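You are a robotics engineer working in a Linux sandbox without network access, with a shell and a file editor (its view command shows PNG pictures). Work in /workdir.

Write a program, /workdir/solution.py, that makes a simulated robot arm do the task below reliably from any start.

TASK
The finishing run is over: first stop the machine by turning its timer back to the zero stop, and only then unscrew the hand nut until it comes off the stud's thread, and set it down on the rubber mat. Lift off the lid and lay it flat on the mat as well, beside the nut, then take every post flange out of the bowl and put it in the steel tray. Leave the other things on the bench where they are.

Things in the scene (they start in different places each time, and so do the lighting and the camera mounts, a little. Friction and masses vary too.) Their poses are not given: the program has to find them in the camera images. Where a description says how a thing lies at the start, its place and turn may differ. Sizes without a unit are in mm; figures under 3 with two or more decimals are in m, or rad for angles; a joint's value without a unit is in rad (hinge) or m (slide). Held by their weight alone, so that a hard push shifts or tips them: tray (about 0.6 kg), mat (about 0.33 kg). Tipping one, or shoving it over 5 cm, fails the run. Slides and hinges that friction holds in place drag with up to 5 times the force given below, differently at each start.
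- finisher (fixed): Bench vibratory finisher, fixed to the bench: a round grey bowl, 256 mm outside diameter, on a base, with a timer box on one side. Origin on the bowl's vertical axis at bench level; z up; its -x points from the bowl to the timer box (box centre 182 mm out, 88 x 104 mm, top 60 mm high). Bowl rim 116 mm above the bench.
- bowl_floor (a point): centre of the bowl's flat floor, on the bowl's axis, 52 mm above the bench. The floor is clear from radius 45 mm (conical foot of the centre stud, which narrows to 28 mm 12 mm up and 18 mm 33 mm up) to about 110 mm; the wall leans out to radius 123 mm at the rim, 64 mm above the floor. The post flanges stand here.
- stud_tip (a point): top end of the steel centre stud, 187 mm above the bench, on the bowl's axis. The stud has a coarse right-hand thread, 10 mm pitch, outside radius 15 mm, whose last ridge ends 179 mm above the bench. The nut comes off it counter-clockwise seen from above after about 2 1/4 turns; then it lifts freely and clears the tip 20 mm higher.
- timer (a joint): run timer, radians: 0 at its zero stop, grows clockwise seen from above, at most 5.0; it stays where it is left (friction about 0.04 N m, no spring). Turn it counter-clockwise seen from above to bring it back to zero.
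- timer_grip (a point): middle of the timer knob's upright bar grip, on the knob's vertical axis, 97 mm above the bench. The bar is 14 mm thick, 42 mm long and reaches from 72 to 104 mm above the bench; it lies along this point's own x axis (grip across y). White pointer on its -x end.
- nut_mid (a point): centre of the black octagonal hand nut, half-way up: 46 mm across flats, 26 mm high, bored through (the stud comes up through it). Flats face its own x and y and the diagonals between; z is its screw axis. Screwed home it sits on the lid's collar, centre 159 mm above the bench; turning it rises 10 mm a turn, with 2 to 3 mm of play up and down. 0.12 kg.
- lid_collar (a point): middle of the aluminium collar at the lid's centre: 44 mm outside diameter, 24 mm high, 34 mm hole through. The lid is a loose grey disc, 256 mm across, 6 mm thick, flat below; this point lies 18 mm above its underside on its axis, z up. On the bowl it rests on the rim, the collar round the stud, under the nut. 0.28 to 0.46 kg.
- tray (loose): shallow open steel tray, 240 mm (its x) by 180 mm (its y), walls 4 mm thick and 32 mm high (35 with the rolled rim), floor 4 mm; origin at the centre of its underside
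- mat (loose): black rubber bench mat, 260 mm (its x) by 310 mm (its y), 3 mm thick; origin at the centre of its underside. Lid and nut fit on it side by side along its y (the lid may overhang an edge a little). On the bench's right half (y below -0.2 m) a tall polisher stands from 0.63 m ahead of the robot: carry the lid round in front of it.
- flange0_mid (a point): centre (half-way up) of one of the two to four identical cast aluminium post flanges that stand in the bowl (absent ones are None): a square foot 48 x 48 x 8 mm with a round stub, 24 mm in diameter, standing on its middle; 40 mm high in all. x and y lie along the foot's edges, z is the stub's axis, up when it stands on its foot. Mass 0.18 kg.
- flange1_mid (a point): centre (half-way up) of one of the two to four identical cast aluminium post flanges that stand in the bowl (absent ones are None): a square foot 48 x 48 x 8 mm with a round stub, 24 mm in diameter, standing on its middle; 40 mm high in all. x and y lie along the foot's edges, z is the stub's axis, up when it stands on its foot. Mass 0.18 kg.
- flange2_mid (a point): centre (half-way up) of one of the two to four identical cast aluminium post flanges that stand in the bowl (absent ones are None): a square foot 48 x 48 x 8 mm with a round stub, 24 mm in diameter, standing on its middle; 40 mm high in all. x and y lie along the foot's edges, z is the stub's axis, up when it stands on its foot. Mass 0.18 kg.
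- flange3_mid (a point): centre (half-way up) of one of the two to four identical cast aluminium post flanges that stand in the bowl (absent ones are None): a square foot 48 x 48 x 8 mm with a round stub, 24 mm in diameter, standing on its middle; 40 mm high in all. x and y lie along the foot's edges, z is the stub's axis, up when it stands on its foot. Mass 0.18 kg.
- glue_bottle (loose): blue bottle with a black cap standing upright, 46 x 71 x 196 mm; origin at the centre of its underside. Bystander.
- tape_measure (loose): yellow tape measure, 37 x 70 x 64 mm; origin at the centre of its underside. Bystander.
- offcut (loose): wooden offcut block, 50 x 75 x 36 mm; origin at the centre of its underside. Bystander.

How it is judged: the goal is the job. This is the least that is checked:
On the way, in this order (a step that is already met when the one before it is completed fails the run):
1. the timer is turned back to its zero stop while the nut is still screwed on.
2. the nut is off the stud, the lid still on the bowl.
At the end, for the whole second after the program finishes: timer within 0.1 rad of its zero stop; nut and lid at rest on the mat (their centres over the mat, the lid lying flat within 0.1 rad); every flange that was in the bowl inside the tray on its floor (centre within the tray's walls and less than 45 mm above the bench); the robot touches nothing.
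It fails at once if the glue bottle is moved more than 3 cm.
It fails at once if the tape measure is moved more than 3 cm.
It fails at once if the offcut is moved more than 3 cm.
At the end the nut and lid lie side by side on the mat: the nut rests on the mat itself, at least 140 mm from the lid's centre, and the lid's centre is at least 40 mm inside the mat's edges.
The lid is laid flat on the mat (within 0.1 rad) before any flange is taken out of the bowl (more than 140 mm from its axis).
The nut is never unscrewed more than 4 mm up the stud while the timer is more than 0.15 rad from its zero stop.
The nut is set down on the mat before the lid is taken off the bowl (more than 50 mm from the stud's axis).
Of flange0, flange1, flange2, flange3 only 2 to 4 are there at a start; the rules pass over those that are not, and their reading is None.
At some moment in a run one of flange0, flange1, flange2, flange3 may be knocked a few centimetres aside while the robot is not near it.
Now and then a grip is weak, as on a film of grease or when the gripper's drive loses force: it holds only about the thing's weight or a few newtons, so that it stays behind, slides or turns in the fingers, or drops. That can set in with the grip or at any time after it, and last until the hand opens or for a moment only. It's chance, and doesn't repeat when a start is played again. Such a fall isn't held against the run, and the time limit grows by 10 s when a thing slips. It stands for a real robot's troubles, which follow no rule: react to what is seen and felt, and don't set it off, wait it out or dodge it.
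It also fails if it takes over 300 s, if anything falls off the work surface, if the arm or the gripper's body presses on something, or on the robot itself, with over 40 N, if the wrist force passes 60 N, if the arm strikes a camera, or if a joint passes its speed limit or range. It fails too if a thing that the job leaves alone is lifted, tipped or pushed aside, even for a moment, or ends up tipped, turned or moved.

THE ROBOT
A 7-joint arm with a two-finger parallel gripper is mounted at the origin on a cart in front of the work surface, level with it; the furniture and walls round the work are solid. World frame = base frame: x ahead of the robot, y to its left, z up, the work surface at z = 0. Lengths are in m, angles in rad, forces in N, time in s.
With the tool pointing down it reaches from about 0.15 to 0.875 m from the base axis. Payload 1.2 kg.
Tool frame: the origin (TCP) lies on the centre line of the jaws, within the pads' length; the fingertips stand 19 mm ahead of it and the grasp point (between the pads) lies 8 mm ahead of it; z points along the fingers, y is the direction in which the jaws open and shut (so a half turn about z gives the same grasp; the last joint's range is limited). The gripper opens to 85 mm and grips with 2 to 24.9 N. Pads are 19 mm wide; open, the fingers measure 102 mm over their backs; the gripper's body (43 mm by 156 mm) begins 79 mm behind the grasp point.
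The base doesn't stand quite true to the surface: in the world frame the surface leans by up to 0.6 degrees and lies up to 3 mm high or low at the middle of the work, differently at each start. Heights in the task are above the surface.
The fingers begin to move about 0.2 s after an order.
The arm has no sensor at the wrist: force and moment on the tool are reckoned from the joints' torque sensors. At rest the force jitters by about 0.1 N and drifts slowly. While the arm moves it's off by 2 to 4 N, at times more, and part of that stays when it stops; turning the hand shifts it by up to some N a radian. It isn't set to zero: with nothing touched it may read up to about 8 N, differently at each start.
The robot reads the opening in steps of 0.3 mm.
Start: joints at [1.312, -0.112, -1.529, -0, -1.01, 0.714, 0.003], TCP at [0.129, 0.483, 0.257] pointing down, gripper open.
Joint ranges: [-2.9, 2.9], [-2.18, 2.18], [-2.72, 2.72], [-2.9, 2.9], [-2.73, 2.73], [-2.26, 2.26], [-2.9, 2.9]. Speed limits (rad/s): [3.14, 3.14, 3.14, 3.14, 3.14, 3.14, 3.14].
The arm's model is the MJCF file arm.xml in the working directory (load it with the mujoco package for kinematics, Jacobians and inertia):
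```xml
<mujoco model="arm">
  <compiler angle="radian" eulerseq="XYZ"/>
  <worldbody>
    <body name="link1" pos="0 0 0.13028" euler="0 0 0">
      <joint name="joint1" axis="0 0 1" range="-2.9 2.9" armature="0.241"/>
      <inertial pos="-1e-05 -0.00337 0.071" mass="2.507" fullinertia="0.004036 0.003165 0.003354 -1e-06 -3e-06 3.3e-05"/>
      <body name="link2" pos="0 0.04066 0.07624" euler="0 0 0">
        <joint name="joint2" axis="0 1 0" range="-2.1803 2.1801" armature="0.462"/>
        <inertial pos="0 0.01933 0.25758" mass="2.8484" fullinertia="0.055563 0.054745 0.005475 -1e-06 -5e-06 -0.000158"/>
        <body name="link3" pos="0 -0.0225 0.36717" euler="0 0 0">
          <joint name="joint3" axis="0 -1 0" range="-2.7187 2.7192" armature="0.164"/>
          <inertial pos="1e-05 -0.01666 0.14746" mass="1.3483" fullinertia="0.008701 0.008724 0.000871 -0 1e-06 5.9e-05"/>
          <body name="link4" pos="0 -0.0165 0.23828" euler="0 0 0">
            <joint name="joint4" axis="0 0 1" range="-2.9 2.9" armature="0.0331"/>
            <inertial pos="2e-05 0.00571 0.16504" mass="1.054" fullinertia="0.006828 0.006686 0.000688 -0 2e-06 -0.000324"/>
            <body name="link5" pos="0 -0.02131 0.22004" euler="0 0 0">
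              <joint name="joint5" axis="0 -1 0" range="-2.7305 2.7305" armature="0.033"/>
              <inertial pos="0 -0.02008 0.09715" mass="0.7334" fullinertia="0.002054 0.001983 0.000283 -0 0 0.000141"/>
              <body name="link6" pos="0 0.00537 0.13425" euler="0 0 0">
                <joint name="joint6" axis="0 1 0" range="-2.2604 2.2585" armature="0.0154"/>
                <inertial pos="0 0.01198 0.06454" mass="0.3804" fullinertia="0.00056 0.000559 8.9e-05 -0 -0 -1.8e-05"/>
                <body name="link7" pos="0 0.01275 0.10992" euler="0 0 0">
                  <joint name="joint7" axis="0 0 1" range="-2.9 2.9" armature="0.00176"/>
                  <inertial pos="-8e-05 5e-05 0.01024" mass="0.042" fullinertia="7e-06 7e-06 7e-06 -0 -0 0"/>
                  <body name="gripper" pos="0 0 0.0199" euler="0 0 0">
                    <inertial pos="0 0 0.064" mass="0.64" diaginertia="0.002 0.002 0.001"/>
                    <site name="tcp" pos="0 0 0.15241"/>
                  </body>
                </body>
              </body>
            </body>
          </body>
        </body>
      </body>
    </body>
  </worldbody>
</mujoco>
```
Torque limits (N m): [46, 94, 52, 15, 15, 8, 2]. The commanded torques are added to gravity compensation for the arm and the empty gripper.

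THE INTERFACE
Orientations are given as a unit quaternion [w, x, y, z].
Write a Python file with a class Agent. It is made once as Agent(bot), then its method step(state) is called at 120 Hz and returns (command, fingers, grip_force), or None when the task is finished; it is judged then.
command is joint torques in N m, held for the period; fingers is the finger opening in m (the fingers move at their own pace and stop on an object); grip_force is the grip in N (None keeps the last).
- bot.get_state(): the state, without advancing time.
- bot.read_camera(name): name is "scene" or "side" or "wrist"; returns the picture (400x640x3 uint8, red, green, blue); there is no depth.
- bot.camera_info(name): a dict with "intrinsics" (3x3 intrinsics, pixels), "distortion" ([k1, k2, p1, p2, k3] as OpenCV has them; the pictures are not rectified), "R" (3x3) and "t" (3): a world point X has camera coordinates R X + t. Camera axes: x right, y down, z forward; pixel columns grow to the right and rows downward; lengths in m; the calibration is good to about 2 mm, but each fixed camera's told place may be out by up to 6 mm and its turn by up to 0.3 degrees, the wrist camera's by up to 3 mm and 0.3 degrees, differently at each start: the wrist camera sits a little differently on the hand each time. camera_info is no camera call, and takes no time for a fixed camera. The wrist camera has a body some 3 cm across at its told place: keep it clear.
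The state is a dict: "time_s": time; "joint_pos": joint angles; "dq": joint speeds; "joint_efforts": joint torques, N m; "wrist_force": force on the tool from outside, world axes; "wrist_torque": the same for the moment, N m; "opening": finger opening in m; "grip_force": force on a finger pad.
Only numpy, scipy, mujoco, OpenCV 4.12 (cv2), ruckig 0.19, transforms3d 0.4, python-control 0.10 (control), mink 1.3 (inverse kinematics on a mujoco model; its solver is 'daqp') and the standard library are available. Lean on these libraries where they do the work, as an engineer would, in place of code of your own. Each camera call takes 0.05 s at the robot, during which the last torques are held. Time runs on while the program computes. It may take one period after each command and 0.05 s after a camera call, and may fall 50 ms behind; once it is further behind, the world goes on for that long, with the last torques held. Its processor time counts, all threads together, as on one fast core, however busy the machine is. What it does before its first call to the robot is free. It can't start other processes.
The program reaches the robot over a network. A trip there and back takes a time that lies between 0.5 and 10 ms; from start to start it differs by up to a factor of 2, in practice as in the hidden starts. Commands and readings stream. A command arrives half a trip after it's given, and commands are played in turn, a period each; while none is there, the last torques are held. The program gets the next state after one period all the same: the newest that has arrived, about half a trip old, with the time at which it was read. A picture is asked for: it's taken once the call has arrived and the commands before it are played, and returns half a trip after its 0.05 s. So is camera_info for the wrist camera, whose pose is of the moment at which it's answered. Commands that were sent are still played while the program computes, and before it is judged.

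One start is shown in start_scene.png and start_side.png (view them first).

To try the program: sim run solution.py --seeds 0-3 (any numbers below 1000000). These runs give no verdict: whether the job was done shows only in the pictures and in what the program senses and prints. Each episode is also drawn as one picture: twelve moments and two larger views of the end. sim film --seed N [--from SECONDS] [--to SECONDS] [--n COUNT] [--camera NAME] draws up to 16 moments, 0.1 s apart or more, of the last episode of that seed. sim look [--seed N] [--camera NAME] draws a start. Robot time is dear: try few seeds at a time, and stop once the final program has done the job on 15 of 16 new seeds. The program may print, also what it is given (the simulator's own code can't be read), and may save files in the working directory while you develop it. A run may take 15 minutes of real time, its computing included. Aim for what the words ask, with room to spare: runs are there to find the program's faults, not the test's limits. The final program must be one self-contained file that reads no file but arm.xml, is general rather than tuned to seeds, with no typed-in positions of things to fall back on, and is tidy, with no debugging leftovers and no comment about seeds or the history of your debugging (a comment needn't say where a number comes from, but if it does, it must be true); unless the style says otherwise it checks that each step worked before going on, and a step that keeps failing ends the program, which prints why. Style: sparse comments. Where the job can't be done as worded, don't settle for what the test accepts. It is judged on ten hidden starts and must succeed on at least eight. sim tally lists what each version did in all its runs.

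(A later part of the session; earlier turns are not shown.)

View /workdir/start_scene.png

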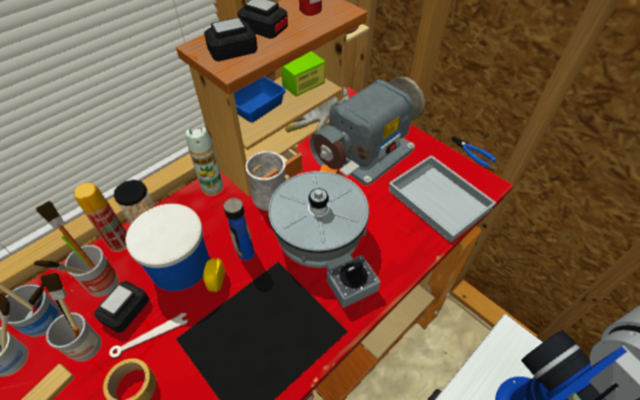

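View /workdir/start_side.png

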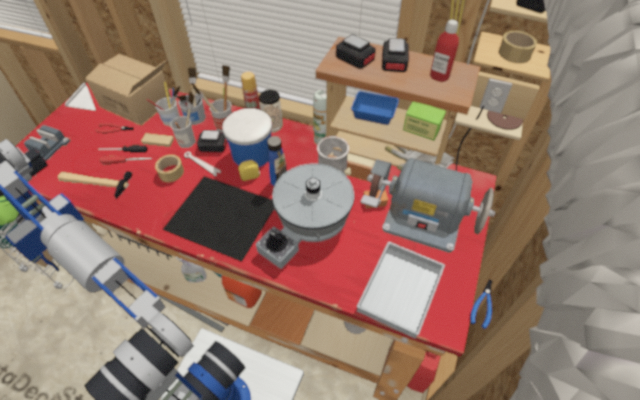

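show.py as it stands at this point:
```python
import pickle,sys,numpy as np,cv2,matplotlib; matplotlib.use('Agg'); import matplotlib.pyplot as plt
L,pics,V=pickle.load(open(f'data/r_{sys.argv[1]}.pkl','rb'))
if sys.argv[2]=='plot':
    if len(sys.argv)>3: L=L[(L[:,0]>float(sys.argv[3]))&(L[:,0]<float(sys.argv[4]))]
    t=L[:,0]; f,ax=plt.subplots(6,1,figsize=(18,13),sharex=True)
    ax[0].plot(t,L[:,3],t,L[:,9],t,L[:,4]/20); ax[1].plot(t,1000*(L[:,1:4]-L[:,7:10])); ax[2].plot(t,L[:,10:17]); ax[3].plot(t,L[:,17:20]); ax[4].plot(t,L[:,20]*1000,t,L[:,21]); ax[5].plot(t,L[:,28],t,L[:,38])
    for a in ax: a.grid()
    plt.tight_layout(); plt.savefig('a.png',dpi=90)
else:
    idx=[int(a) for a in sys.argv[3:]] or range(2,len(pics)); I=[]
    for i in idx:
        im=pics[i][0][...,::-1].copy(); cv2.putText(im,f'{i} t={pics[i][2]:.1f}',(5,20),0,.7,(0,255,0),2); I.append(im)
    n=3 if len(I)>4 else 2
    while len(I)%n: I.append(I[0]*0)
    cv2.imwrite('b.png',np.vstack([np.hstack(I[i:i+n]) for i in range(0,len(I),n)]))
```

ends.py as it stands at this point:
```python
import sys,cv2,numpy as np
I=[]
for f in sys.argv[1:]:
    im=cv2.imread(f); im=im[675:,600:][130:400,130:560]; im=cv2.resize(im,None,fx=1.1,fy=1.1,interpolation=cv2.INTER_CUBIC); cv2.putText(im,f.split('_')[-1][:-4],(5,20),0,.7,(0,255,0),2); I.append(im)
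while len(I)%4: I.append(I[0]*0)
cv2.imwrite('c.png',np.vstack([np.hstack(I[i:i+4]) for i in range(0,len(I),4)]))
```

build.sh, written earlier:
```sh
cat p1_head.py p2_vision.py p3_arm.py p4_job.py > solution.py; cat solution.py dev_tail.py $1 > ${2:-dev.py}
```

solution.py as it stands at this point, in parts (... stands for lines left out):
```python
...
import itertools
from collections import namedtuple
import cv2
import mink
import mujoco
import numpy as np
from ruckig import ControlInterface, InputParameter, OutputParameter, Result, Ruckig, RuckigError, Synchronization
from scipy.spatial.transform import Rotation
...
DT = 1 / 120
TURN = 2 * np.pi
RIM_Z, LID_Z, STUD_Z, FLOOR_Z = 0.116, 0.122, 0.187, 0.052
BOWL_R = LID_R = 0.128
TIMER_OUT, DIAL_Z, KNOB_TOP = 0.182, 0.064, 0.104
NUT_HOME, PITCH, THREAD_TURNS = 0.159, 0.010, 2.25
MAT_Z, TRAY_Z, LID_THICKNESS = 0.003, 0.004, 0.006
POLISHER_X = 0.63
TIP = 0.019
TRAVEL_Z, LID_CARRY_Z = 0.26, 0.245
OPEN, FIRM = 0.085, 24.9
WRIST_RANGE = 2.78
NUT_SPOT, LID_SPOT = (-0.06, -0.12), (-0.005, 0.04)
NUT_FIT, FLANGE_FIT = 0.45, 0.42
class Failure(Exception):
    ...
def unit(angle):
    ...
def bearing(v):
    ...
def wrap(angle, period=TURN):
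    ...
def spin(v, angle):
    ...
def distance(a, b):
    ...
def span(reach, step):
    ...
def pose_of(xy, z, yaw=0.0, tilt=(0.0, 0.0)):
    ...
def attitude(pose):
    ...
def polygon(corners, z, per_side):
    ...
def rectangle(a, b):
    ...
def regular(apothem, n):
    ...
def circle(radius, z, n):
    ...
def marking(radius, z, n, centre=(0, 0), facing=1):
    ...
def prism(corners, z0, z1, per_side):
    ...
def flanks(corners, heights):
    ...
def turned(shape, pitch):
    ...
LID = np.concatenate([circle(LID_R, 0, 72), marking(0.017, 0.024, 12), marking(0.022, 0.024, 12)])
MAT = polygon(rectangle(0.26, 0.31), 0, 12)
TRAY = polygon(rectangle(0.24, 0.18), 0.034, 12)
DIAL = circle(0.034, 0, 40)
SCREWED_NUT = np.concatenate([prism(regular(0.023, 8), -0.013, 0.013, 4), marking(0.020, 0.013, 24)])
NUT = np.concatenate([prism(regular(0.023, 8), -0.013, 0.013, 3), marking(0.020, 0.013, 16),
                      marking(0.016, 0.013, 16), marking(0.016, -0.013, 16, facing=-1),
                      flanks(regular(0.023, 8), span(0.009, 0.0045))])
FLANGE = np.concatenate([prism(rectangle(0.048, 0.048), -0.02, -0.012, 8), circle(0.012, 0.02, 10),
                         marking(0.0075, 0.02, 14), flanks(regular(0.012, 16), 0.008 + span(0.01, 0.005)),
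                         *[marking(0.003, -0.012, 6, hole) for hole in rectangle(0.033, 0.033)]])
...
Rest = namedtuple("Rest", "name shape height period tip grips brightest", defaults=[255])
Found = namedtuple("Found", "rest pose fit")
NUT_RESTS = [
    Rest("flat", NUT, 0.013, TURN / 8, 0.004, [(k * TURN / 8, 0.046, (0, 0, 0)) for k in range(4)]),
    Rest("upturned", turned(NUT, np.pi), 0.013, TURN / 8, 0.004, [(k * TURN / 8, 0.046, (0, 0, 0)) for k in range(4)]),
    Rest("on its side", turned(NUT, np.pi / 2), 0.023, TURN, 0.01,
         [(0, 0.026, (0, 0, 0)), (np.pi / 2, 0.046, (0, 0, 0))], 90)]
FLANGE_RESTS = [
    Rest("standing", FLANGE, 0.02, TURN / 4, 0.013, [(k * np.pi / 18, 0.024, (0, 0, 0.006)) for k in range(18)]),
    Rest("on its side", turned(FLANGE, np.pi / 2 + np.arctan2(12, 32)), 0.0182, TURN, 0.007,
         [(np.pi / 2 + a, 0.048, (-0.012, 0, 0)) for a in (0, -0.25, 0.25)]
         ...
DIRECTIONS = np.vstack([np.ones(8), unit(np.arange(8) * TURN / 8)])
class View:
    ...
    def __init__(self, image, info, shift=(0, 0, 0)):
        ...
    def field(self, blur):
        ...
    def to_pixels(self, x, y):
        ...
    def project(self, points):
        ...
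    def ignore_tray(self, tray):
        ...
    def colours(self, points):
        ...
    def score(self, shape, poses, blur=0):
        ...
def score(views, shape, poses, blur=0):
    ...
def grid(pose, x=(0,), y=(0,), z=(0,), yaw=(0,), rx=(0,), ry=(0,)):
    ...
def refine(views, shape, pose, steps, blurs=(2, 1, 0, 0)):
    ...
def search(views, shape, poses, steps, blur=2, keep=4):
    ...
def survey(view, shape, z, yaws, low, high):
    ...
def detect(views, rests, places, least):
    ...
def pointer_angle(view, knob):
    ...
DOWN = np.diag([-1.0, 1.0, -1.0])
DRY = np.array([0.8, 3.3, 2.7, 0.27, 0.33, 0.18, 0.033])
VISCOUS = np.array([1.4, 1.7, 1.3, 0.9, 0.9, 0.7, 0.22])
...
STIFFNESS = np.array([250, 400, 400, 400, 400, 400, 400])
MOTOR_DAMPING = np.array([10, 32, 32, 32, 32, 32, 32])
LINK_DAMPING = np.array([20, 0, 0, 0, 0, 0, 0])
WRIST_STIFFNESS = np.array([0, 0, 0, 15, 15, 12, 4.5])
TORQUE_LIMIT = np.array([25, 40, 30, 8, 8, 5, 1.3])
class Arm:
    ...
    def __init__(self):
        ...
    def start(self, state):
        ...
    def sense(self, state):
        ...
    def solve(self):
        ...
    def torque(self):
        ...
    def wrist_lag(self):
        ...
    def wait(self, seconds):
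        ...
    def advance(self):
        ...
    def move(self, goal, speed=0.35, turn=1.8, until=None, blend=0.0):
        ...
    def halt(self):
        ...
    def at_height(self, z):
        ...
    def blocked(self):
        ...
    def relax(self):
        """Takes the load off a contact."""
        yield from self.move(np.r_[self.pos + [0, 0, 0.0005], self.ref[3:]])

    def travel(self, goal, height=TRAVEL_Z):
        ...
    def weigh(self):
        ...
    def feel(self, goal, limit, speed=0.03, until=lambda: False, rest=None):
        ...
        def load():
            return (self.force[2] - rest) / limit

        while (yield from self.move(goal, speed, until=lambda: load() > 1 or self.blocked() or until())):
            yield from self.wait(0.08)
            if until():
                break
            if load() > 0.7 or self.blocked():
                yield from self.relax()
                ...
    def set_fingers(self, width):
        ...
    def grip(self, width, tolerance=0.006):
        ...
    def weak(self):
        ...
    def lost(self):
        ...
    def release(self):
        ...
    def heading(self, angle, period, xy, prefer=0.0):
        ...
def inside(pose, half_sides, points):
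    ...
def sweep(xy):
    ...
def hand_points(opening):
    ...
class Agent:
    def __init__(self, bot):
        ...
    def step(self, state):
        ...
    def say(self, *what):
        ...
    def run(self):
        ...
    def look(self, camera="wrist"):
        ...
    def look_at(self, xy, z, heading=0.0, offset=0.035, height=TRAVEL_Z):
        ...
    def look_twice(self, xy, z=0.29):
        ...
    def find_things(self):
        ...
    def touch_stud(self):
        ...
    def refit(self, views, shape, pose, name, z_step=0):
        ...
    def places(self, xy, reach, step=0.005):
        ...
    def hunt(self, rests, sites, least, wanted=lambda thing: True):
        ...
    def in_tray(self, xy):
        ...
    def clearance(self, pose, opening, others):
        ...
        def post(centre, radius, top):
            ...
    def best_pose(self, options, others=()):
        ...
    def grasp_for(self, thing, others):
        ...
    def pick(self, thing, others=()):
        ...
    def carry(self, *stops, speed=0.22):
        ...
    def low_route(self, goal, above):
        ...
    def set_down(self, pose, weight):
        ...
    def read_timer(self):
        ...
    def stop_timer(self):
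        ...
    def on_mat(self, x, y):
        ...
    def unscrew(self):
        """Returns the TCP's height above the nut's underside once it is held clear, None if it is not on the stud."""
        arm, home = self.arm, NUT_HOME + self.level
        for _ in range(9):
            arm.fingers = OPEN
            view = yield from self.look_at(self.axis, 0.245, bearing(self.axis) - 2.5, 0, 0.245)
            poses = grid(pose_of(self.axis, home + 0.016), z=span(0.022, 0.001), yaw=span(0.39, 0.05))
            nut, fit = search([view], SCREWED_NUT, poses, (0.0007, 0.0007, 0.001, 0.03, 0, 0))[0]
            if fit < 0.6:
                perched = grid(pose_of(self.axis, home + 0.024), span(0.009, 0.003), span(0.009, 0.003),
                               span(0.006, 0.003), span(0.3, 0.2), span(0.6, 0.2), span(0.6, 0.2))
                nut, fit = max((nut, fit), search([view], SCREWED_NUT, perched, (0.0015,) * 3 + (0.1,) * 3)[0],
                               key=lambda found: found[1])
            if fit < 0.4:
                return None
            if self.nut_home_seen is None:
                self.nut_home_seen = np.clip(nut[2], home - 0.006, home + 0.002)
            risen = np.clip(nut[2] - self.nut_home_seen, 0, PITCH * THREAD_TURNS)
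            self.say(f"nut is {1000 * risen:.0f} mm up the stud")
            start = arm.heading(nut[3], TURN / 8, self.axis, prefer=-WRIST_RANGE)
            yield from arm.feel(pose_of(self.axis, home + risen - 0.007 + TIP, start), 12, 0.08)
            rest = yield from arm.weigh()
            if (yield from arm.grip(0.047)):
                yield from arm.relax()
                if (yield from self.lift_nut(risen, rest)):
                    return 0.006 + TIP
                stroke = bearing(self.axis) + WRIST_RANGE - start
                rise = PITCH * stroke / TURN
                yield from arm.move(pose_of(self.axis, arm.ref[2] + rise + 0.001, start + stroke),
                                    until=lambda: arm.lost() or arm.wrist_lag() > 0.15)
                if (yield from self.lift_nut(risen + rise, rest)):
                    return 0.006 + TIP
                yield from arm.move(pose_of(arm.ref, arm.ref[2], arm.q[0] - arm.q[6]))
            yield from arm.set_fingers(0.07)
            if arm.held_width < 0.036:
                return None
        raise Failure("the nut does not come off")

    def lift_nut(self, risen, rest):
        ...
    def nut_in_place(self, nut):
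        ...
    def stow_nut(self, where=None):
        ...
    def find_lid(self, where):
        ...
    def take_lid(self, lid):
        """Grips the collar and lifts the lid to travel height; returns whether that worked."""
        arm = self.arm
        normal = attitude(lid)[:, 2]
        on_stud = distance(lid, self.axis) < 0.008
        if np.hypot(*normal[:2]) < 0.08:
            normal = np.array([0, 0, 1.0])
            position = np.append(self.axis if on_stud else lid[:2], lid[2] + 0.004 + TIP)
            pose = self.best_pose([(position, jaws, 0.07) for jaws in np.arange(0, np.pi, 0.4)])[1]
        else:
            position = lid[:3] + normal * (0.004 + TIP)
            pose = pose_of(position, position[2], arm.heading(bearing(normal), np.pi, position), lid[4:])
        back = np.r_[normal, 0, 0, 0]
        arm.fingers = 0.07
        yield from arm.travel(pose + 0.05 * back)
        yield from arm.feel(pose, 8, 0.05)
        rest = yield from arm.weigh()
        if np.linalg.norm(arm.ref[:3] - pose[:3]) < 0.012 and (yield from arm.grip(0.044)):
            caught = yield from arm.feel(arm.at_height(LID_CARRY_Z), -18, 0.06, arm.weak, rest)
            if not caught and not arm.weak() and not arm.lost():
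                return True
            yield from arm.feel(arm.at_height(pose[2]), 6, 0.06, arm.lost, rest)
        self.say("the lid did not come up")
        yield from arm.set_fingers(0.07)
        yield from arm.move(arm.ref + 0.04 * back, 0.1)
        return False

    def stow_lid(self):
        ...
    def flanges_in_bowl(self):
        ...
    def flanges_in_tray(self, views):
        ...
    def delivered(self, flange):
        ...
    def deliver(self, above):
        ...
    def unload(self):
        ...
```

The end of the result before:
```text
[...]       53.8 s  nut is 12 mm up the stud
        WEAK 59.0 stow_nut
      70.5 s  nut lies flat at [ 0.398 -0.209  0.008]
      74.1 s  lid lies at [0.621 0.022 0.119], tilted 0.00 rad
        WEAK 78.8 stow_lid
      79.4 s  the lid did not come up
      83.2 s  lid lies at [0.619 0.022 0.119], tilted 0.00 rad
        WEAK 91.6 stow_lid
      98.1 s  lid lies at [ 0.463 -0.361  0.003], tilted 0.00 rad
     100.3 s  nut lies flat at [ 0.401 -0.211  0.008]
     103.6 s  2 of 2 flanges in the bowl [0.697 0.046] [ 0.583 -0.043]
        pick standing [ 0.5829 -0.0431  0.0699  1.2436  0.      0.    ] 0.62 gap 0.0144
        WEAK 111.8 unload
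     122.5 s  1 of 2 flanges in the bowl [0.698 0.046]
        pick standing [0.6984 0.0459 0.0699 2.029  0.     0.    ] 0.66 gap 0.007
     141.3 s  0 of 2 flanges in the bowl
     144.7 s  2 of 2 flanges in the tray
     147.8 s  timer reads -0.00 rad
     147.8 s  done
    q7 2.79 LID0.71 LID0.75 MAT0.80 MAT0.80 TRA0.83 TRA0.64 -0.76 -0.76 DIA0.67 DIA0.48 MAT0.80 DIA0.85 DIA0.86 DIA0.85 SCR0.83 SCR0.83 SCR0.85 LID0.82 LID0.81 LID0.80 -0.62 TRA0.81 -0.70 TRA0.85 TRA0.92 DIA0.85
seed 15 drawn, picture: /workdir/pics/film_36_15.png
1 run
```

```bash
cd /workdir; python show.py 1584 plot 10 100
```

View /workdir/a.png

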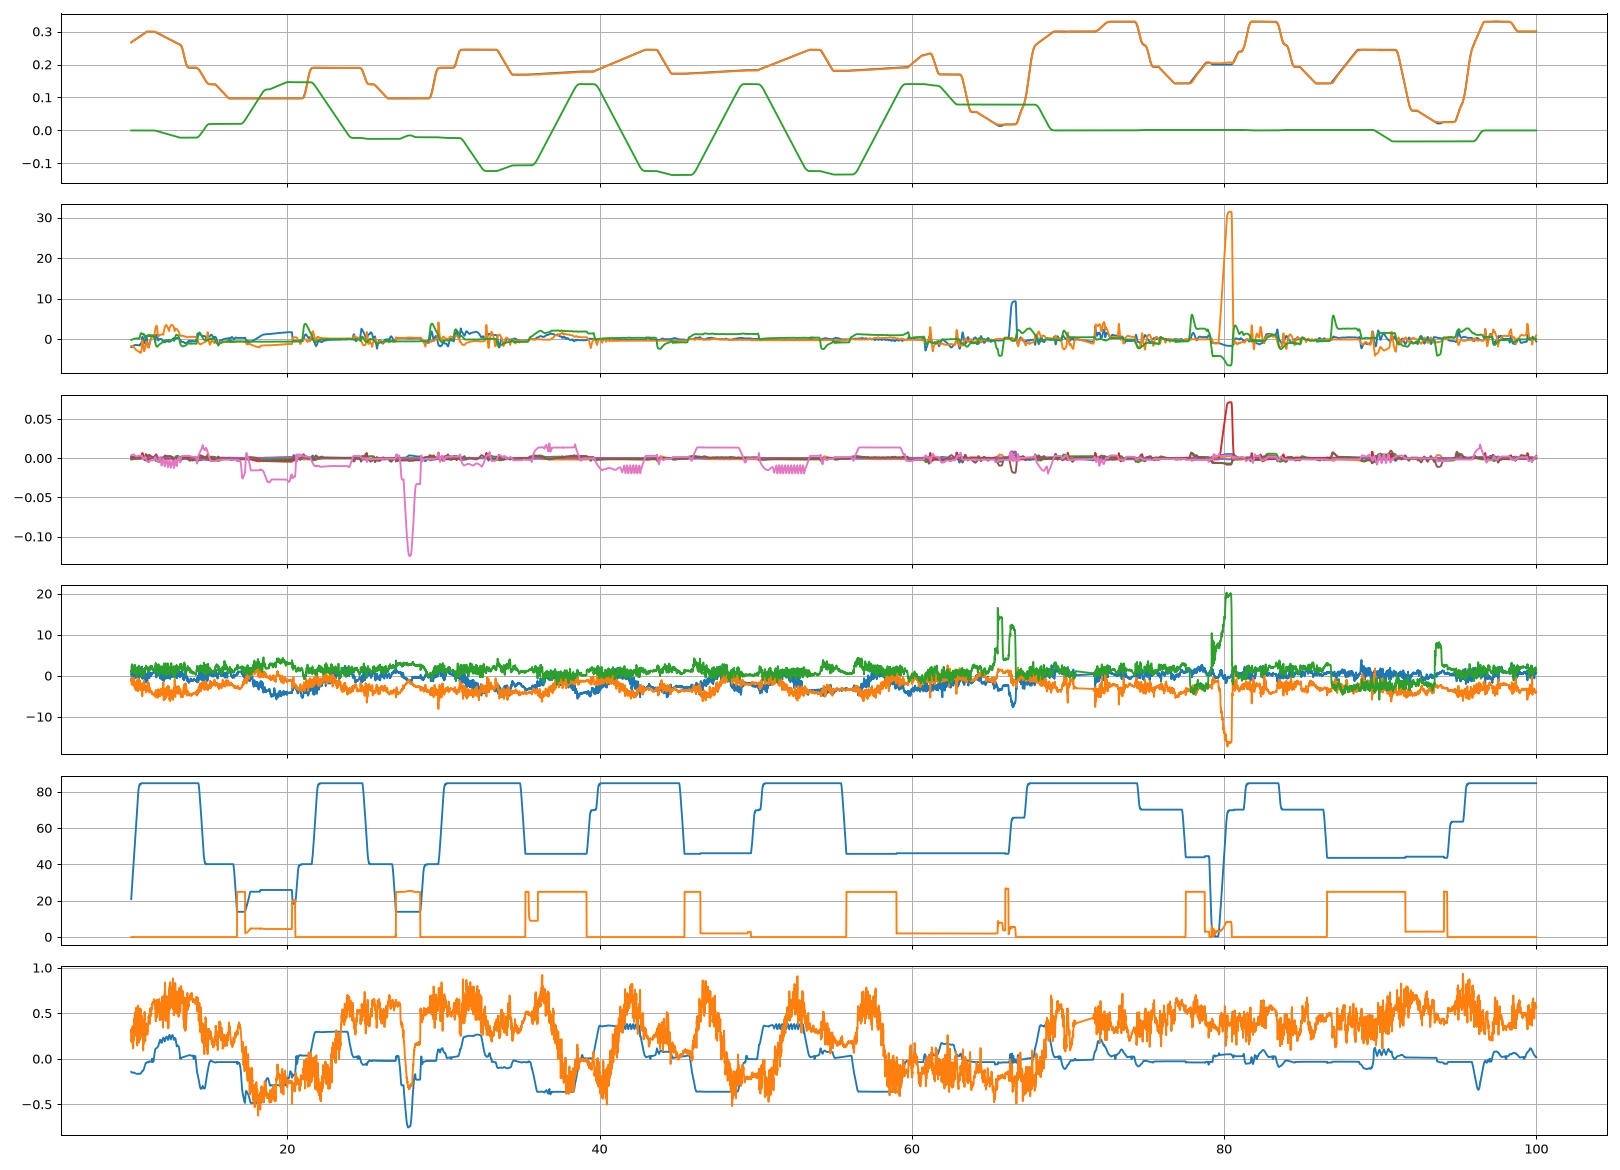

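```bash
cd /workdir; python - <<'E'
s=open('p3_arm.py').read()
s=s.replace('''            if until():
                break
''','''            if until():
                yield from self.relax()
                break
''').replace("[0, 0, 0.0005]","[0, 0, 0.001]")
open('p3_arm.py','w').write(s)
s=open('p4_job.py').read()
s=s.replace('''            yield from arm.feel(arm.at_height(pose[2]), 6, 0.06, arm.lost, rest)
''','''            if not arm.lost():
                yield from arm.feel(arm.at_height(pose[2]), 6, 0.04, arm.lost, rest)
''').replace("arm.ref[2] + rise + 0.001,","arm.ref[2] + rise,")
open('p4_job.py','w').write(s)
E
sh build.sh; sim run solution.py --seeds 100-107 > f1; cat f1
```

```text
seed 100: ran (140.6 s, 6.67 s of it while the program computed)
  peaks (forces smoothed over 0.04 s; joint_speed as a share of its limit): {'wrist_N': 11.2, 'joint_speed': 0.63}
  printed:
      13.8 s  timer reads 3.76 rad
      22.8 s  timer reads 0.78 rad
      30.2 s  timer reads 0.01 rad
      33.3 s  nut is 0 mm up the stud
      43.8 s  nut is 7 mm up the stud
      54.2 s  nut is 16 mm up the stud
      70.6 s  nut lies flat at [0.458 0.228 0.016]
      73.8 s  lid lies at [ 0.622 -0.014  0.122], tilted 0.00 rad
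      88.8 s  lid lies at [0.518 0.383 0.009], tilted 0.00 rad
      91.0 s  nut lies flat at [0.458 0.228 0.016]
      94.1 s  2 of 2 flanges in the bowl [ 0.698 -0.046] [0.664 0.057]
     112.3 s  1 of 2 flanges in the bowl [0.664 0.057]
     131.2 s  0 of 2 flanges in the bowl
     134.5 s  2 of 2 flanges in the tray
     138.2 s  timer reads 0.00 rad
     138.2 s  done
seed 101: ran (176.95 s, 10.13 s of it while the program computed)
  peaks (forces smoothed over 0.04 s; joint_speed as a share of its limit): {'wrist_N': 8.36, 'joint_speed': 0.63}
  printed:
      13.6 s  timer reads 2.47 rad
      23.4 s  timer reads 0.01 rad
      26.4 s  nut is 0 mm up the stud
      36.6 s  nut is 6 mm up the stud
      47.1 s  nut is 15 mm up the stud
      63.3 s  nut lies flat at [0.477 0.208 0.01 ]
      66.7 s  lid lies at [ 0.628 -0.01   0.12 ], tilted 0.00 rad
      81.5 s  lid lies at [0.524 0.366 0.003], tilted 0.00 rad
      84.0 s  nut lies flat at [0.477 0.207 0.01 ]
      87.2 s  4 of 4 flanges in the bowl [ 0.691 -0.06 ] [ 0.581 -0.071] [0.667 0.049] [0.571 0.042]
     104.7 s  3 of 4 flanges in the bowl [ 0.691 -0.06 ] [0.665 0.049] [0.57  0.042]
     123.5 s  2 of 4 flanges in the bowl [ 0.691 -0.06 ] [0.57  0.042]
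     145.3 s  1 of 4 flanges in the bowl [ 0.691 -0.059]
     167.5 s  0 of 4 flanges in the bowl
     170.9 s  4 of 4 flanges in the tray
     174.5 s  timer reads -0.01 rad
     174.5 s  done
seed 102: ran (182.82 s, 10.45 s of it while the program computed)
  peaks (forces smoothed over 0.04 s; joint_speed as a share of its limit): {'wrist_N': 9.77, 'joint_speed': 0.64}
  printed:
      13.1 s  timer reads 3.14 rad
      22.9 s  timer reads 0.09 rad
      29.0 s  timer reads -0.01 rad
      31.8 s  nut is 0 mm up the stud
      42.1 s  nut is 7 mm up the stud
      52.5 s  nut is 16 mm up the stud
      68.6 s  nut lies flat at [0.436 0.176 0.015]
      72.4 s  lid lies at [0.605 0.006 0.121], tilted 0.00 rad
      87.0 s  lid lies at [0.494 0.333 0.009], tilted 0.00 rad
      89.4 s  nut lies flat at [0.437 0.175 0.015]
      93.0 s  4 of 4 flanges in the bowl [ 0.647 -0.062] [0.562 0.069] [0.668 0.051] [ 0.544 -0.027]
     112.9 s  3 of 4 flanges in the bowl [ 0.647 -0.061] [0.669 0.05 ] [ 0.544 -0.027]
     130.1 s  2 of 4 flanges in the bowl [ 0.647 -0.061] [0.669 0.05 ]
     150.9 s  1 of 4 flanges in the bowl [ 0.647 -0.062]
     172.9 s  0 of 4 flanges in the bowl
     176.5 s  4 of 4 flanges in the tray
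     180.4 s  timer reads -0.00 rad
     180.4 s  done
seed 103: ran (175.94 s, 10.77 s of it while the program computed)
  peaks (forces smoothed over 0.04 s; joint_speed as a share of its limit): {'wrist_N': 9.87, 'joint_speed': 0.63}
  printed:
      13.2 s  timer reads 3.03 rad
      23.6 s  timer reads 0.01 rad
      26.9 s  nut is 0 mm up the stud
      37.5 s  nut is 6 mm up the stud
      48.0 s  nut is 16 mm up the stud
      64.3 s  nut lies flat at [ 0.421 -0.211  0.014]
      68.3 s  lid lies at [0.602 0.023 0.122], tilted 0.00 rad
      83.2 s  lid lies at [ 0.461 -0.372  0.008], tilted 0.00 rad
      85.5 s  nut lies flat at [ 0.421 -0.21   0.014]
      89.1 s  4 of 4 flanges in the bowl [0.678 0.002] [ 0.59  -0.062] [0.623 0.096] [0.524 0.046]
     106.7 s  3 of 4 flanges in the bowl [0.678 0.002] [ 0.589 -0.062] [0.524 0.046]
     125.4 s  2 of 4 flanges in the bowl [0.678 0.001] [ 0.589 -0.063]
     147.8 s  1 of 4 flanges in the bowl [0.678 0.002]
     166.5 s  0 of 4 flanges in the bowl
     169.7 s  4 of 4 flanges in the tray
     173.5 s  timer reads 0.01 rad
     173.5 s  done
seed 104: ran (151.56 s, 7.51 s of it while the program computed)
  peaks (forces smoothed over 0.04 s; joint_speed as a share of its limit): {'wrist_N': 8.68, 'joint_speed': 0.63}
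  printed:
      14.1 s  timer reads 1.99 rad
      23.2 s  timer reads -0.00 rad
      25.8 s  nut is 0 mm up the stud
      36.0 s  nut is 6 mm up the stud
      46.4 s  nut is 16 mm up the stud
      62.6 s  nut lies flat at [ 0.415 -0.208  0.013]
      65.9 s  lid lies at [0.613 0.024 0.121], tilted 0.00 rad
      80.8 s  lid lies at [ 0.461 -0.369  0.007], tilted 0.00 rad
      83.2 s  nut lies flat at [ 0.414 -0.208  0.013]
      86.5 s  3 of 3 flanges in the bowl [0.585 0.099] [0.695 0.046] [ 0.639 -0.051]
     103.3 s  2 of 3 flanges in the bowl [0.695 0.046] [ 0.639 -0.051]
     121.2 s  1 of 3 flanges in the bowl [0.695 0.046]
     143.1 s  0 of 3 flanges in the bowl
     146.3 s  3 of 3 flanges in the tray
     149.1 s  timer reads -0.01 rad
     149.1 s  done
seed 105: ran (133.82 s, 8.15 s of it while the program computed)
  peaks (forces smoothed over 0.04 s; joint_speed as a share of its limit): {'wrist_N': 9.63, 'joint_speed': 0.64}
  printed:
      13.5 s  timer reads 2.03 rad
      22.6 s  timer reads -0.01 rad
      25.4 s  nut is 0 mm up the stud
      35.7 s  nut is 7 mm up the stud
      46.0 s  nut is 16 mm up the stud
      62.2 s  nut lies flat at [0.469 0.21  0.018]
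      66.2 s  lid lies at [0.62  0.035 0.124], tilted 0.00 rad
      80.7 s  lid lies at [0.513 0.37  0.011], tilted 0.00 rad
      83.1 s  nut lies flat at [0.469 0.209 0.018]
      86.9 s  2 of 2 flanges in the bowl [ 0.676 -0.02 ] [0.634 0.112]
     105.3 s  1 of 2 flanges in the bowl [0.634 0.112]
     124.2 s  0 of 2 flanges in the bowl
     127.8 s  2 of 2 flanges in the tray
     131.4 s  timer reads 0.02 rad
     131.4 s  done
seed 106: ran (174.08 s, 9.4 s of it while the program computed)
  peaks (forces smoothed over 0.04 s; joint_speed as a share of its limit): {'wrist_N': 10.62, 'joint_speed': 0.63}
  printed:
      13.7 s  timer reads 1.29 rad
      21.7 s  timer reads 0.01 rad
      24.6 s  nut is 0 mm up the stud
      34.9 s  nut is 5 mm up the stud
      45.3 s  nut is 14 mm up the stud
      61.7 s  nut lies flat at [ 0.413 -0.207  0.012]
      65.0 s  lid lies at [ 0.628 -0.009  0.122], tilted 0.00 rad
      79.7 s  lid lies at [ 0.465 -0.364  0.005], tilted 0.00 rad
      82.2 s  nut lies flat at [ 0.413 -0.206  0.012]
      85.4 s  4 of 4 flanges in the bowl [ 0.677 -0.07 ] [0.689 0.039] [ 0.569 -0.06 ] [0.632 0.071]
     104.2 s  3 of 4 flanges in the bowl [ 0.677 -0.07 ] [0.689 0.039] [0.632 0.071]
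     122.8 s  2 of 4 flanges in the bowl [0.689 0.039] [0.632 0.071]
     144.3 s  1 of 4 flanges in the bowl [0.632 0.071]
     164.7 s  0 of 4 flanges in the bowl
     167.9 s  4 of 4 flanges in the tray
     171.7 s  timer reads -0.00 rad
     171.7 s  done
seed 107: ran (160.82 s, 9.2 s of it while the program computed)
  peaks (forces smoothed over 0.04 s; joint_speed as a share of its limit): {'wrist_N': 7.86, 'joint_speed': 0.63}
  printed:
      13.5 s  timer reads 4.06 rad
      23.4 s  timer reads 0.40 rad
      30.3 s  timer reads -0.02 rad
      33.2 s  nut is 0 mm up the stud
      43.6 s  nut is 6 mm up the stud
      54.0 s  nut is 15 mm up the stud
      70.3 s  nut lies flat at [ 0.421 -0.215  0.016]
      73.5 s  lid lies at [0.608 0.027 0.122], tilted 0.00 rad
      88.4 s  lid lies at [ 0.465 -0.374  0.01 ], tilted 0.00 rad
      90.8 s  nut lies flat at [ 0.421 -0.214  0.016]
      94.2 s  3 of 3 flanges in the bowl [0.577 0.102] [0.661 0.088] [ 0.555 -0.03 ]
     110.8 s  2 of 3 flanges in the bowl [0.66  0.088] [ 0.555 -0.029]
     133.0 s  1 of 3 flanges in the bowl [0.661 0.088]
     151.3 s  0 of 3 flanges in the bowl
     154.5 s  3 of 3 flanges in the tray
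     158.4 s  timer reads -0.01 rad
     158.4 s  done
seed 100 drawn, picture: /workdir/pics/film_44_100.png
seed 101 drawn, picture: /workdir/pics/film_44_101.png
seed 102 drawn, picture: /workdir/pics/film_44_102.png
seed 103 drawn, picture: /workdir/pics/film_44_103.png
seed 104 drawn, picture: /workdir/pics/film_44_104.png
seed 105 drawn, picture: /workdir/pics/film_44_105.png
seed 106 drawn, picture: /workdir/pics/film_44_106.png
seed 107 drawn, picture: /workdir/pics/film_44_107.png
8 run
```

```bash
cd /workdir; sim run solution.py --seeds 108-115 > f2; grep -v -E "nut is|printed|drawn" f2; python ends.py pics/film_44_10?.png $(grep -o 'pics/film.*png' f2); sim tally solution.py
```

View /workdir/c.png

```text
seed 108: ran (132.7 s, 6.11 s of it while the program computed)
  peaks (forces smoothed over 0.04 s; joint_speed as a share of its limit): {'wrist_N': 9.13, 'joint_speed': 0.64}
      13.6 s  timer reads 2.92 rad
      23.8 s  timer reads 0.00 rad
      63.8 s  nut lies flat at [ 0.418 -0.223  0.014]
      67.5 s  lid lies at [0.604 0.031 0.124], tilted 0.00 rad
      82.5 s  lid lies at [ 0.473 -0.38   0.008], tilted 0.00 rad
      84.9 s  nut lies flat at [ 0.418 -0.222  0.014]
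      88.1 s  2 of 2 flanges in the bowl [ 0.67  -0.012] [ 0.555 -0.018]
     105.3 s  1 of 2 flanges in the bowl [ 0.67  -0.012]
     123.6 s  0 of 2 flanges in the bowl
     126.9 s  2 of 2 flanges in the tray
     130.3 s  timer reads -0.01 rad
     130.3 s  done
seed 109: ran (183.11 s, 10.32 s of it while the program computed)
  peaks (forces smoothed over 0.04 s; joint_speed as a share of its limit): {'wrist_N': 8.92, 'joint_speed': 0.68}
      15.1 s  timer reads 4.13 rad
      26.2 s  timer reads 0.11 rad
      32.2 s  timer reads -0.00 rad
      71.9 s  nut lies flat at [ 0.403 -0.22   0.02 ]
      75.4 s  lid lies at [ 0.616 -0.024  0.125], tilted 0.00 rad
      89.9 s  lid lies at [ 0.46  -0.376  0.014], tilted 0.00 rad
      92.1 s  nut lies flat at [ 0.404 -0.219  0.02 ]
      95.5 s  4 of 4 flanges in the bowl [ 0.658 -0.092] [0.574 0.041] [0.684 0.02 ] [ 0.551 -0.067]
     112.4 s  3 of 4 flanges in the bowl [ 0.658 -0.091] [0.683 0.02 ] [ 0.551 -0.067]
     130.8 s  2 of 4 flanges in the bowl [0.683 0.019] [ 0.658 -0.092]
     152.9 s  1 of 4 flanges in the bowl [ 0.659 -0.092]
     173.4 s  0 of 4 flanges in the bowl
     176.8 s  4 of 4 flanges in the tray
     180.7 s  timer reads -0.00 rad
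     180.7 s  done
seed 110: ran (175.91 s, 9.54 s of it while the program computed)
  peaks (forces smoothed over 0.04 s; joint_speed as a share of its limit): {'wrist_N': 8.37, 'joint_speed': 0.63}
      13.8 s  timer reads 2.11 rad
      23.0 s  timer reads -0.01 rad
      62.9 s  nut lies flat at [ 0.414 -0.213  0.014]
      66.3 s  lid lies at [0.628 0.001 0.123], tilted 0.00 rad
      81.1 s  lid lies at [ 0.461 -0.373  0.006], tilted 0.00 rad
      83.3 s  nut lies flat at [ 0.414 -0.214  0.014]
      86.7 s  4 of 4 flanges in the bowl [0.686 0.057] [ 0.686 -0.055] [0.573 0.058] [ 0.568 -0.033]
     104.4 s  3 of 4 flanges in the bowl [0.686 0.057] [ 0.686 -0.055] [ 0.568 -0.034]
     122.9 s  2 of 4 flanges in the bowl [0.686 0.057] [ 0.686 -0.055]
     144.9 s  1 of 4 flanges in the bowl [ 0.686 -0.055]
     165.9 s  0 of 4 flanges in the bowl
     169.5 s  4 of 4 flanges in the tray
     173.5 s  timer reads -0.01 rad
     173.5 s  done
seed 111: ran (169.91 s, 9.18 s of it while the program computed)
  peaks (forces smoothed over 0.04 s; joint_speed as a share of its limit): {'wrist_N': 9.29, 'joint_speed': 0.67}
      13.6 s  timer reads 3.71 rad
      22.5 s  timer reads 0.66 rad
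      29.7 s  timer reads -0.01 rad
      69.8 s  nut lies flat at [ 0.403 -0.226  0.019]
      73.5 s  lid lies at [ 0.605 -0.023  0.124], tilted 0.00 rad
      88.1 s  lid lies at [ 0.465 -0.381  0.011], tilted 0.00 rad
      90.3 s  nut lies flat at [ 0.403 -0.225  0.019]
      93.7 s  3 of 3 flanges in the bowl [ 0.668 -0.071] [0.663 0.024] [ 0.559 -0.084]
     101.2 s  it slipped out of the hand
     104.6 s  3 of 3 flanges in the bowl [ 0.668 -0.071] [0.662 0.024] [ 0.56  -0.085]
     123.6 s  2 of 3 flanges in the bowl [ 0.668 -0.071] [0.663 0.024]
     141.2 s  1 of 3 flanges in the bowl [ 0.668 -0.071]
     160.8 s  0 of 3 flanges in the bowl
     164.1 s  3 of 3 flanges in the tray
     167.5 s  timer reads -0.01 rad
     167.5 s  done
seed 112: ran (139.74 s, 6.75 s of it while the program computed)
  peaks (forces smoothed over 0.04 s; joint_speed as a share of its limit): {'wrist_N': 10.68, 'joint_speed': 0.64}
      13.9 s  timer reads 3.00 rad
      23.5 s  timer reads 0.07 rad
      29.6 s  timer reads -0.01 rad
      69.7 s  nut lies flat at [ 0.425 -0.22   0.013]
      73.2 s  lid lies at [ 0.631 -0.008  0.119], tilted 0.00 rad
      88.1 s  lid lies at [ 0.469 -0.382  0.009], tilted 0.00 rad
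      90.3 s  nut lies flat at [ 0.426 -0.222  0.013]
      93.8 s  2 of 2 flanges in the bowl [ 0.563 -0.049] [0.579 0.039]
     112.6 s  1 of 2 flanges in the bowl [0.579 0.038]
     130.4 s  0 of 2 flanges in the bowl
     133.9 s  2 of 2 flanges in the tray
     137.3 s  timer reads -0.01 rad
     137.3 s  done
seed 113: ran (158.74 s, 9.43 s of it while the program computed)
  peaks (forces smoothed over 0.04 s; joint_speed as a share of its limit): {'wrist_N': 9.92, 'joint_speed': 0.63}
      13.8 s  timer reads 2.97 rad
      23.6 s  timer reads 0.05 rad
      29.4 s  timer reads -0.00 rad
      69.3 s  nut lies flat at [0.412 0.217 0.018]
      73.3 s  lid lies at [ 0.607 -0.035  0.123], tilted 0.00 rad
      88.2 s  lid lies at [0.475 0.37  0.013], tilted 0.00 rad
      90.4 s  nut lies flat at [0.411 0.217 0.018]
      94.1 s  3 of 3 flanges in the bowl [ 0.535 -0.072] [0.569 0.037] [ 0.646 -0.102]
     111.5 s  2 of 3 flanges in the bowl [0.569 0.038] [ 0.646 -0.102]
     131.2 s  1 of 3 flanges in the bowl [ 0.646 -0.102]
     149.1 s  0 of 3 flanges in the bowl
     152.4 s  3 of 3 flanges in the tray
     156.3 s  timer reads -0.01 rad
     156.3 s  done
seed 114: ran (146.33 s, 9.47 s of it while the program computed)
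  peaks (forces smoothed over 0.04 s; joint_speed as a share of its limit): {'wrist_N': 8.33, 'joint_speed': 0.64}
      13.3 s  timer reads 1.20 rad
      21.3 s  timer reads -0.00 rad
      61.3 s  nut lies flat at [ 0.429 -0.219  0.014]
      65.5 s  lid lies at [ 0.621 -0.024  0.121], tilted 0.00 rad
      80.2 s  lid lies at [ 0.467 -0.381  0.009], tilted 0.00 rad
      82.5 s  nut lies flat at [ 0.429 -0.219  0.014]
      86.5 s  2 of 2 flanges in the bowl [ 0.58  -0.087] [ 0.542 -0.032]
      94.1 s  it slipped out of the hand
      97.5 s  2 of 2 flanges in the bowl [ 0.581 -0.087] [ 0.542 -0.033]
     117.1 s  1 of 2 flanges in the bowl [ 0.542 -0.032]
     135.9 s  0 of 2 flanges in the bowl
     139.6 s  2 of 2 flanges in the tray
     143.9 s  timer reads -0.00 rad
     143.9 s  done
seed 115: ran (188.51 s, 11.31 s of it while the program computed)
  peaks (forces smoothed over 0.04 s; joint_speed as a share of its limit): {'wrist_N': 9.58, 'joint_speed': 0.67}
      13.5 s  timer reads 3.41 rad
      21.9 s  timer reads 0.82 rad
      29.3 s  timer reads 0.01 rad
      69.5 s  nut lies flat at [0.409 0.212 0.016]
      73.2 s  lid lies at [0.624 0.009 0.124], tilted 0.00 rad
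      87.9 s  lid lies at [0.473 0.365 0.011], tilted 0.00 rad
      90.1 s  nut lies flat at [0.409 0.212 0.016]
      93.6 s  4 of 4 flanges in the bowl [ 0.591 -0.063] [ 0.696 -0.028] [0.551 0.04 ] [0.637 0.094]
     110.9 s  3 of 4 flanges in the bowl [ 0.696 -0.027] [0.551 0.04 ] [0.637 0.094]
     129.8 s  2 of 4 flanges in the bowl [ 0.696 -0.027] [0.636 0.094]
     137.9 s  it slipped out of the hand
     141.6 s  2 of 4 flanges in the bowl [ 0.693 -0.028] [0.636 0.094]
     160.5 s  1 of 4 flanges in the bowl [0.637 0.094]
     179.2 s  0 of 4 flanges in the bowl
     182.6 s  4 of 4 flanges in the tray
     186.1 s  timer reads 0.00 rad
     186.1 s  done
8 run
versions 1-5: 20 runs
version 6, inj1.py: 1 runs, on seeds 1; peak wrist force 9 N, highest fall 737 mm, largest shift of a thing to be left alone 0 mm
version 7, inj2.py: 1 runs, on seeds 2; peak wrist force 9 N, highest fall 172 mm, largest shift of a thing to be left alone 0 mm
version 8, inj1.py: 1 runs, on seeds 1; peak wrist force 9 N, highest fall 486 mm, largest shift of a thing to be left alone 0 mm
version 9, inj2.py: 1 runs, on seeds 2; peak wrist force 8 N, highest fall 142 mm, largest shift of a thing to be left alone 0 mm
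version 10, dev.py: 4 runs, on seeds 6-9; peak wrist force 12 N, highest fall 0 mm, largest shift of a thing to be left alone 0 mm
version 11, inj2.py: 1 runs, on seeds 10; peak wrist force 10 N, highest fall 114 mm, largest shift of a thing to be left alone 0 mm
version 12, inj1.py: 1 runs, on seeds 8; peak wrist force 10 N, highest fall 112 mm, largest shift of a thing to be left alone 0 mm
version 13, inj3.py: 1 runs, on seeds 11; peak wrist force 10 N, highest fall 700 mm, largest shift of a thing to be left alone 0 mm
version 14, dev.py: 3 runs, on seeds 12-14; peak wrist force 10 N, highest fall 0 mm, largest shift of a thing to be left alone 0 mm
version 15, inj1.py: 1 runs, on seeds 6; peak wrist force 12 N, highest fall 91 mm, largest shift of a thing to be left alone 0 mm
version 16, inj1.py: 1 runs, on seeds 15; peak wrist force 23 N, highest fall 39 mm, largest shift of a thing to be left alone 0 mm
version 17, solution.py as it stands: 16 runs, on seeds 100-115; peak wrist force 11 N, highest fall 1 mm, largest shift of a thing to be left alone 0 mm
```

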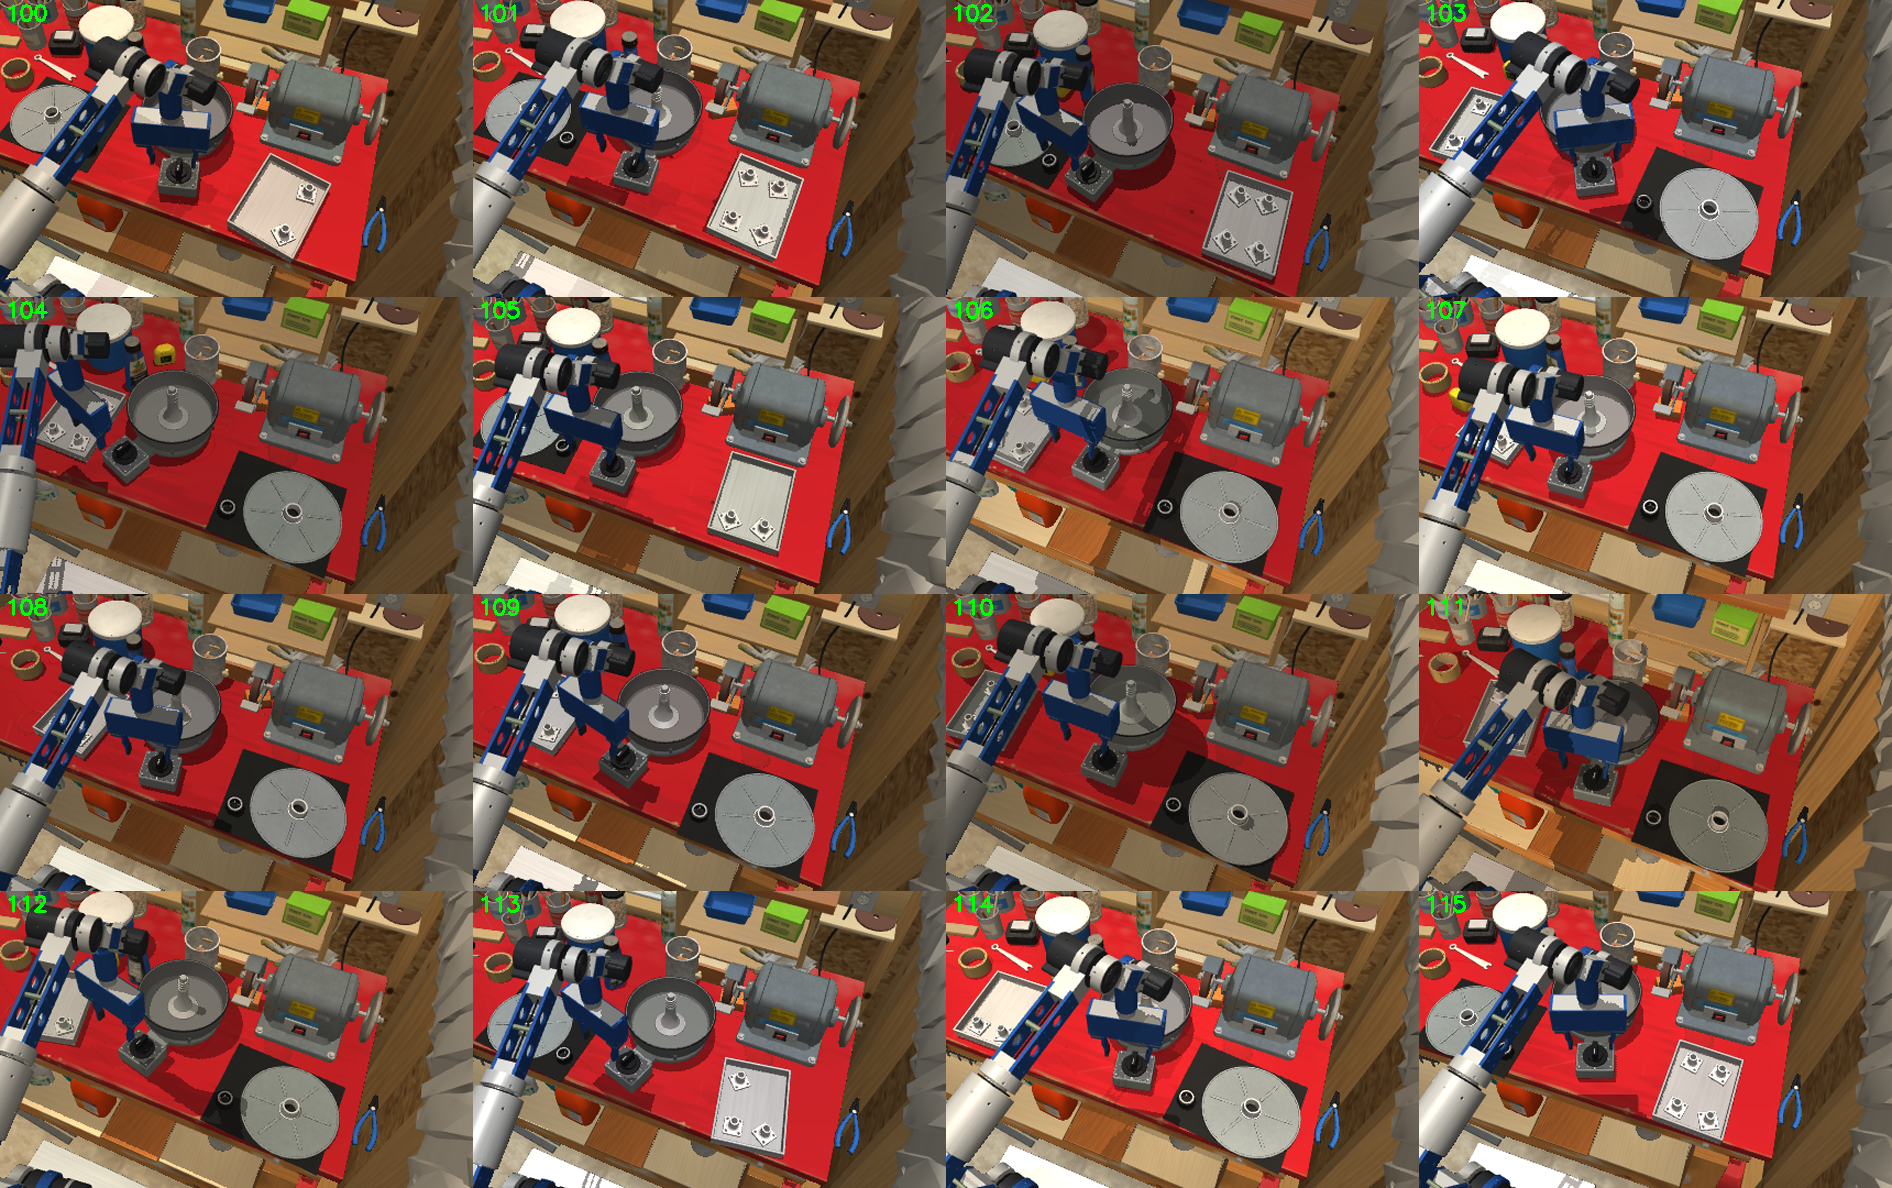

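```bash
cd /workdir; python - <<'E'
import ast,re
s=open('solution.py').read(); t=ast.parse(s)
names=[n.name for n in ast.walk(t) if isinstance(n,(ast.FunctionDef,ast.ClassDef))]+[x.id for n in t.body if isinstance(n,ast.Assign) for g in n.targets for x in ast.walk(g) if isinstance(x,ast.Name)]
print('used once:',[n for n in names if len(re.findall(r'\b'+n+r'\b',s))<2]); print(re.findall(r'(?i)seed|pickle|debug|open\(',s), len(s.splitlines()))
E
grep -n "#" solution.py; mkdir -p dev && mv p?_*.py dev*.py inj*.py z*.py t1.py tv.py core.py probe.py rect.py plot.py ident.py bl.py show.py off.py ends.py build.sh o? f? ?.png data dev/; ls
```

```text
used once: ['Agent']
[] 1035
70:# ---------------------------------------------------------------- vision
130:# A way for a thing to lie: its edges, its centre's height, its symmetry about the vertical, the fingertips'
131:# height when they take it, its grips (jaw direction, width, point taken) and how bright its middle may look.
313:# ---------------------------------------------------------------- arm
318:# Joint 1's backlash lies between the motor, whose speed is read, and the link, whose angle is read:
319:# most of its damping therefore comes from the link's speed.
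400:            # Rounding errors can make it impossible to synchronise the axes.
511:# ---------------------------------------------------------------- job
570:    # ---- looking
604:        # Opposite headings show the lid displaced equally both ways by the camera's mounting error.
669:    # ---- handling
784:    # ---- timer
825:    # ---- nut
907:    # ---- lid
978:    # ---- flanges
arm.xml
dev
pics
solution.py
start_scene.png
start_side.png
```

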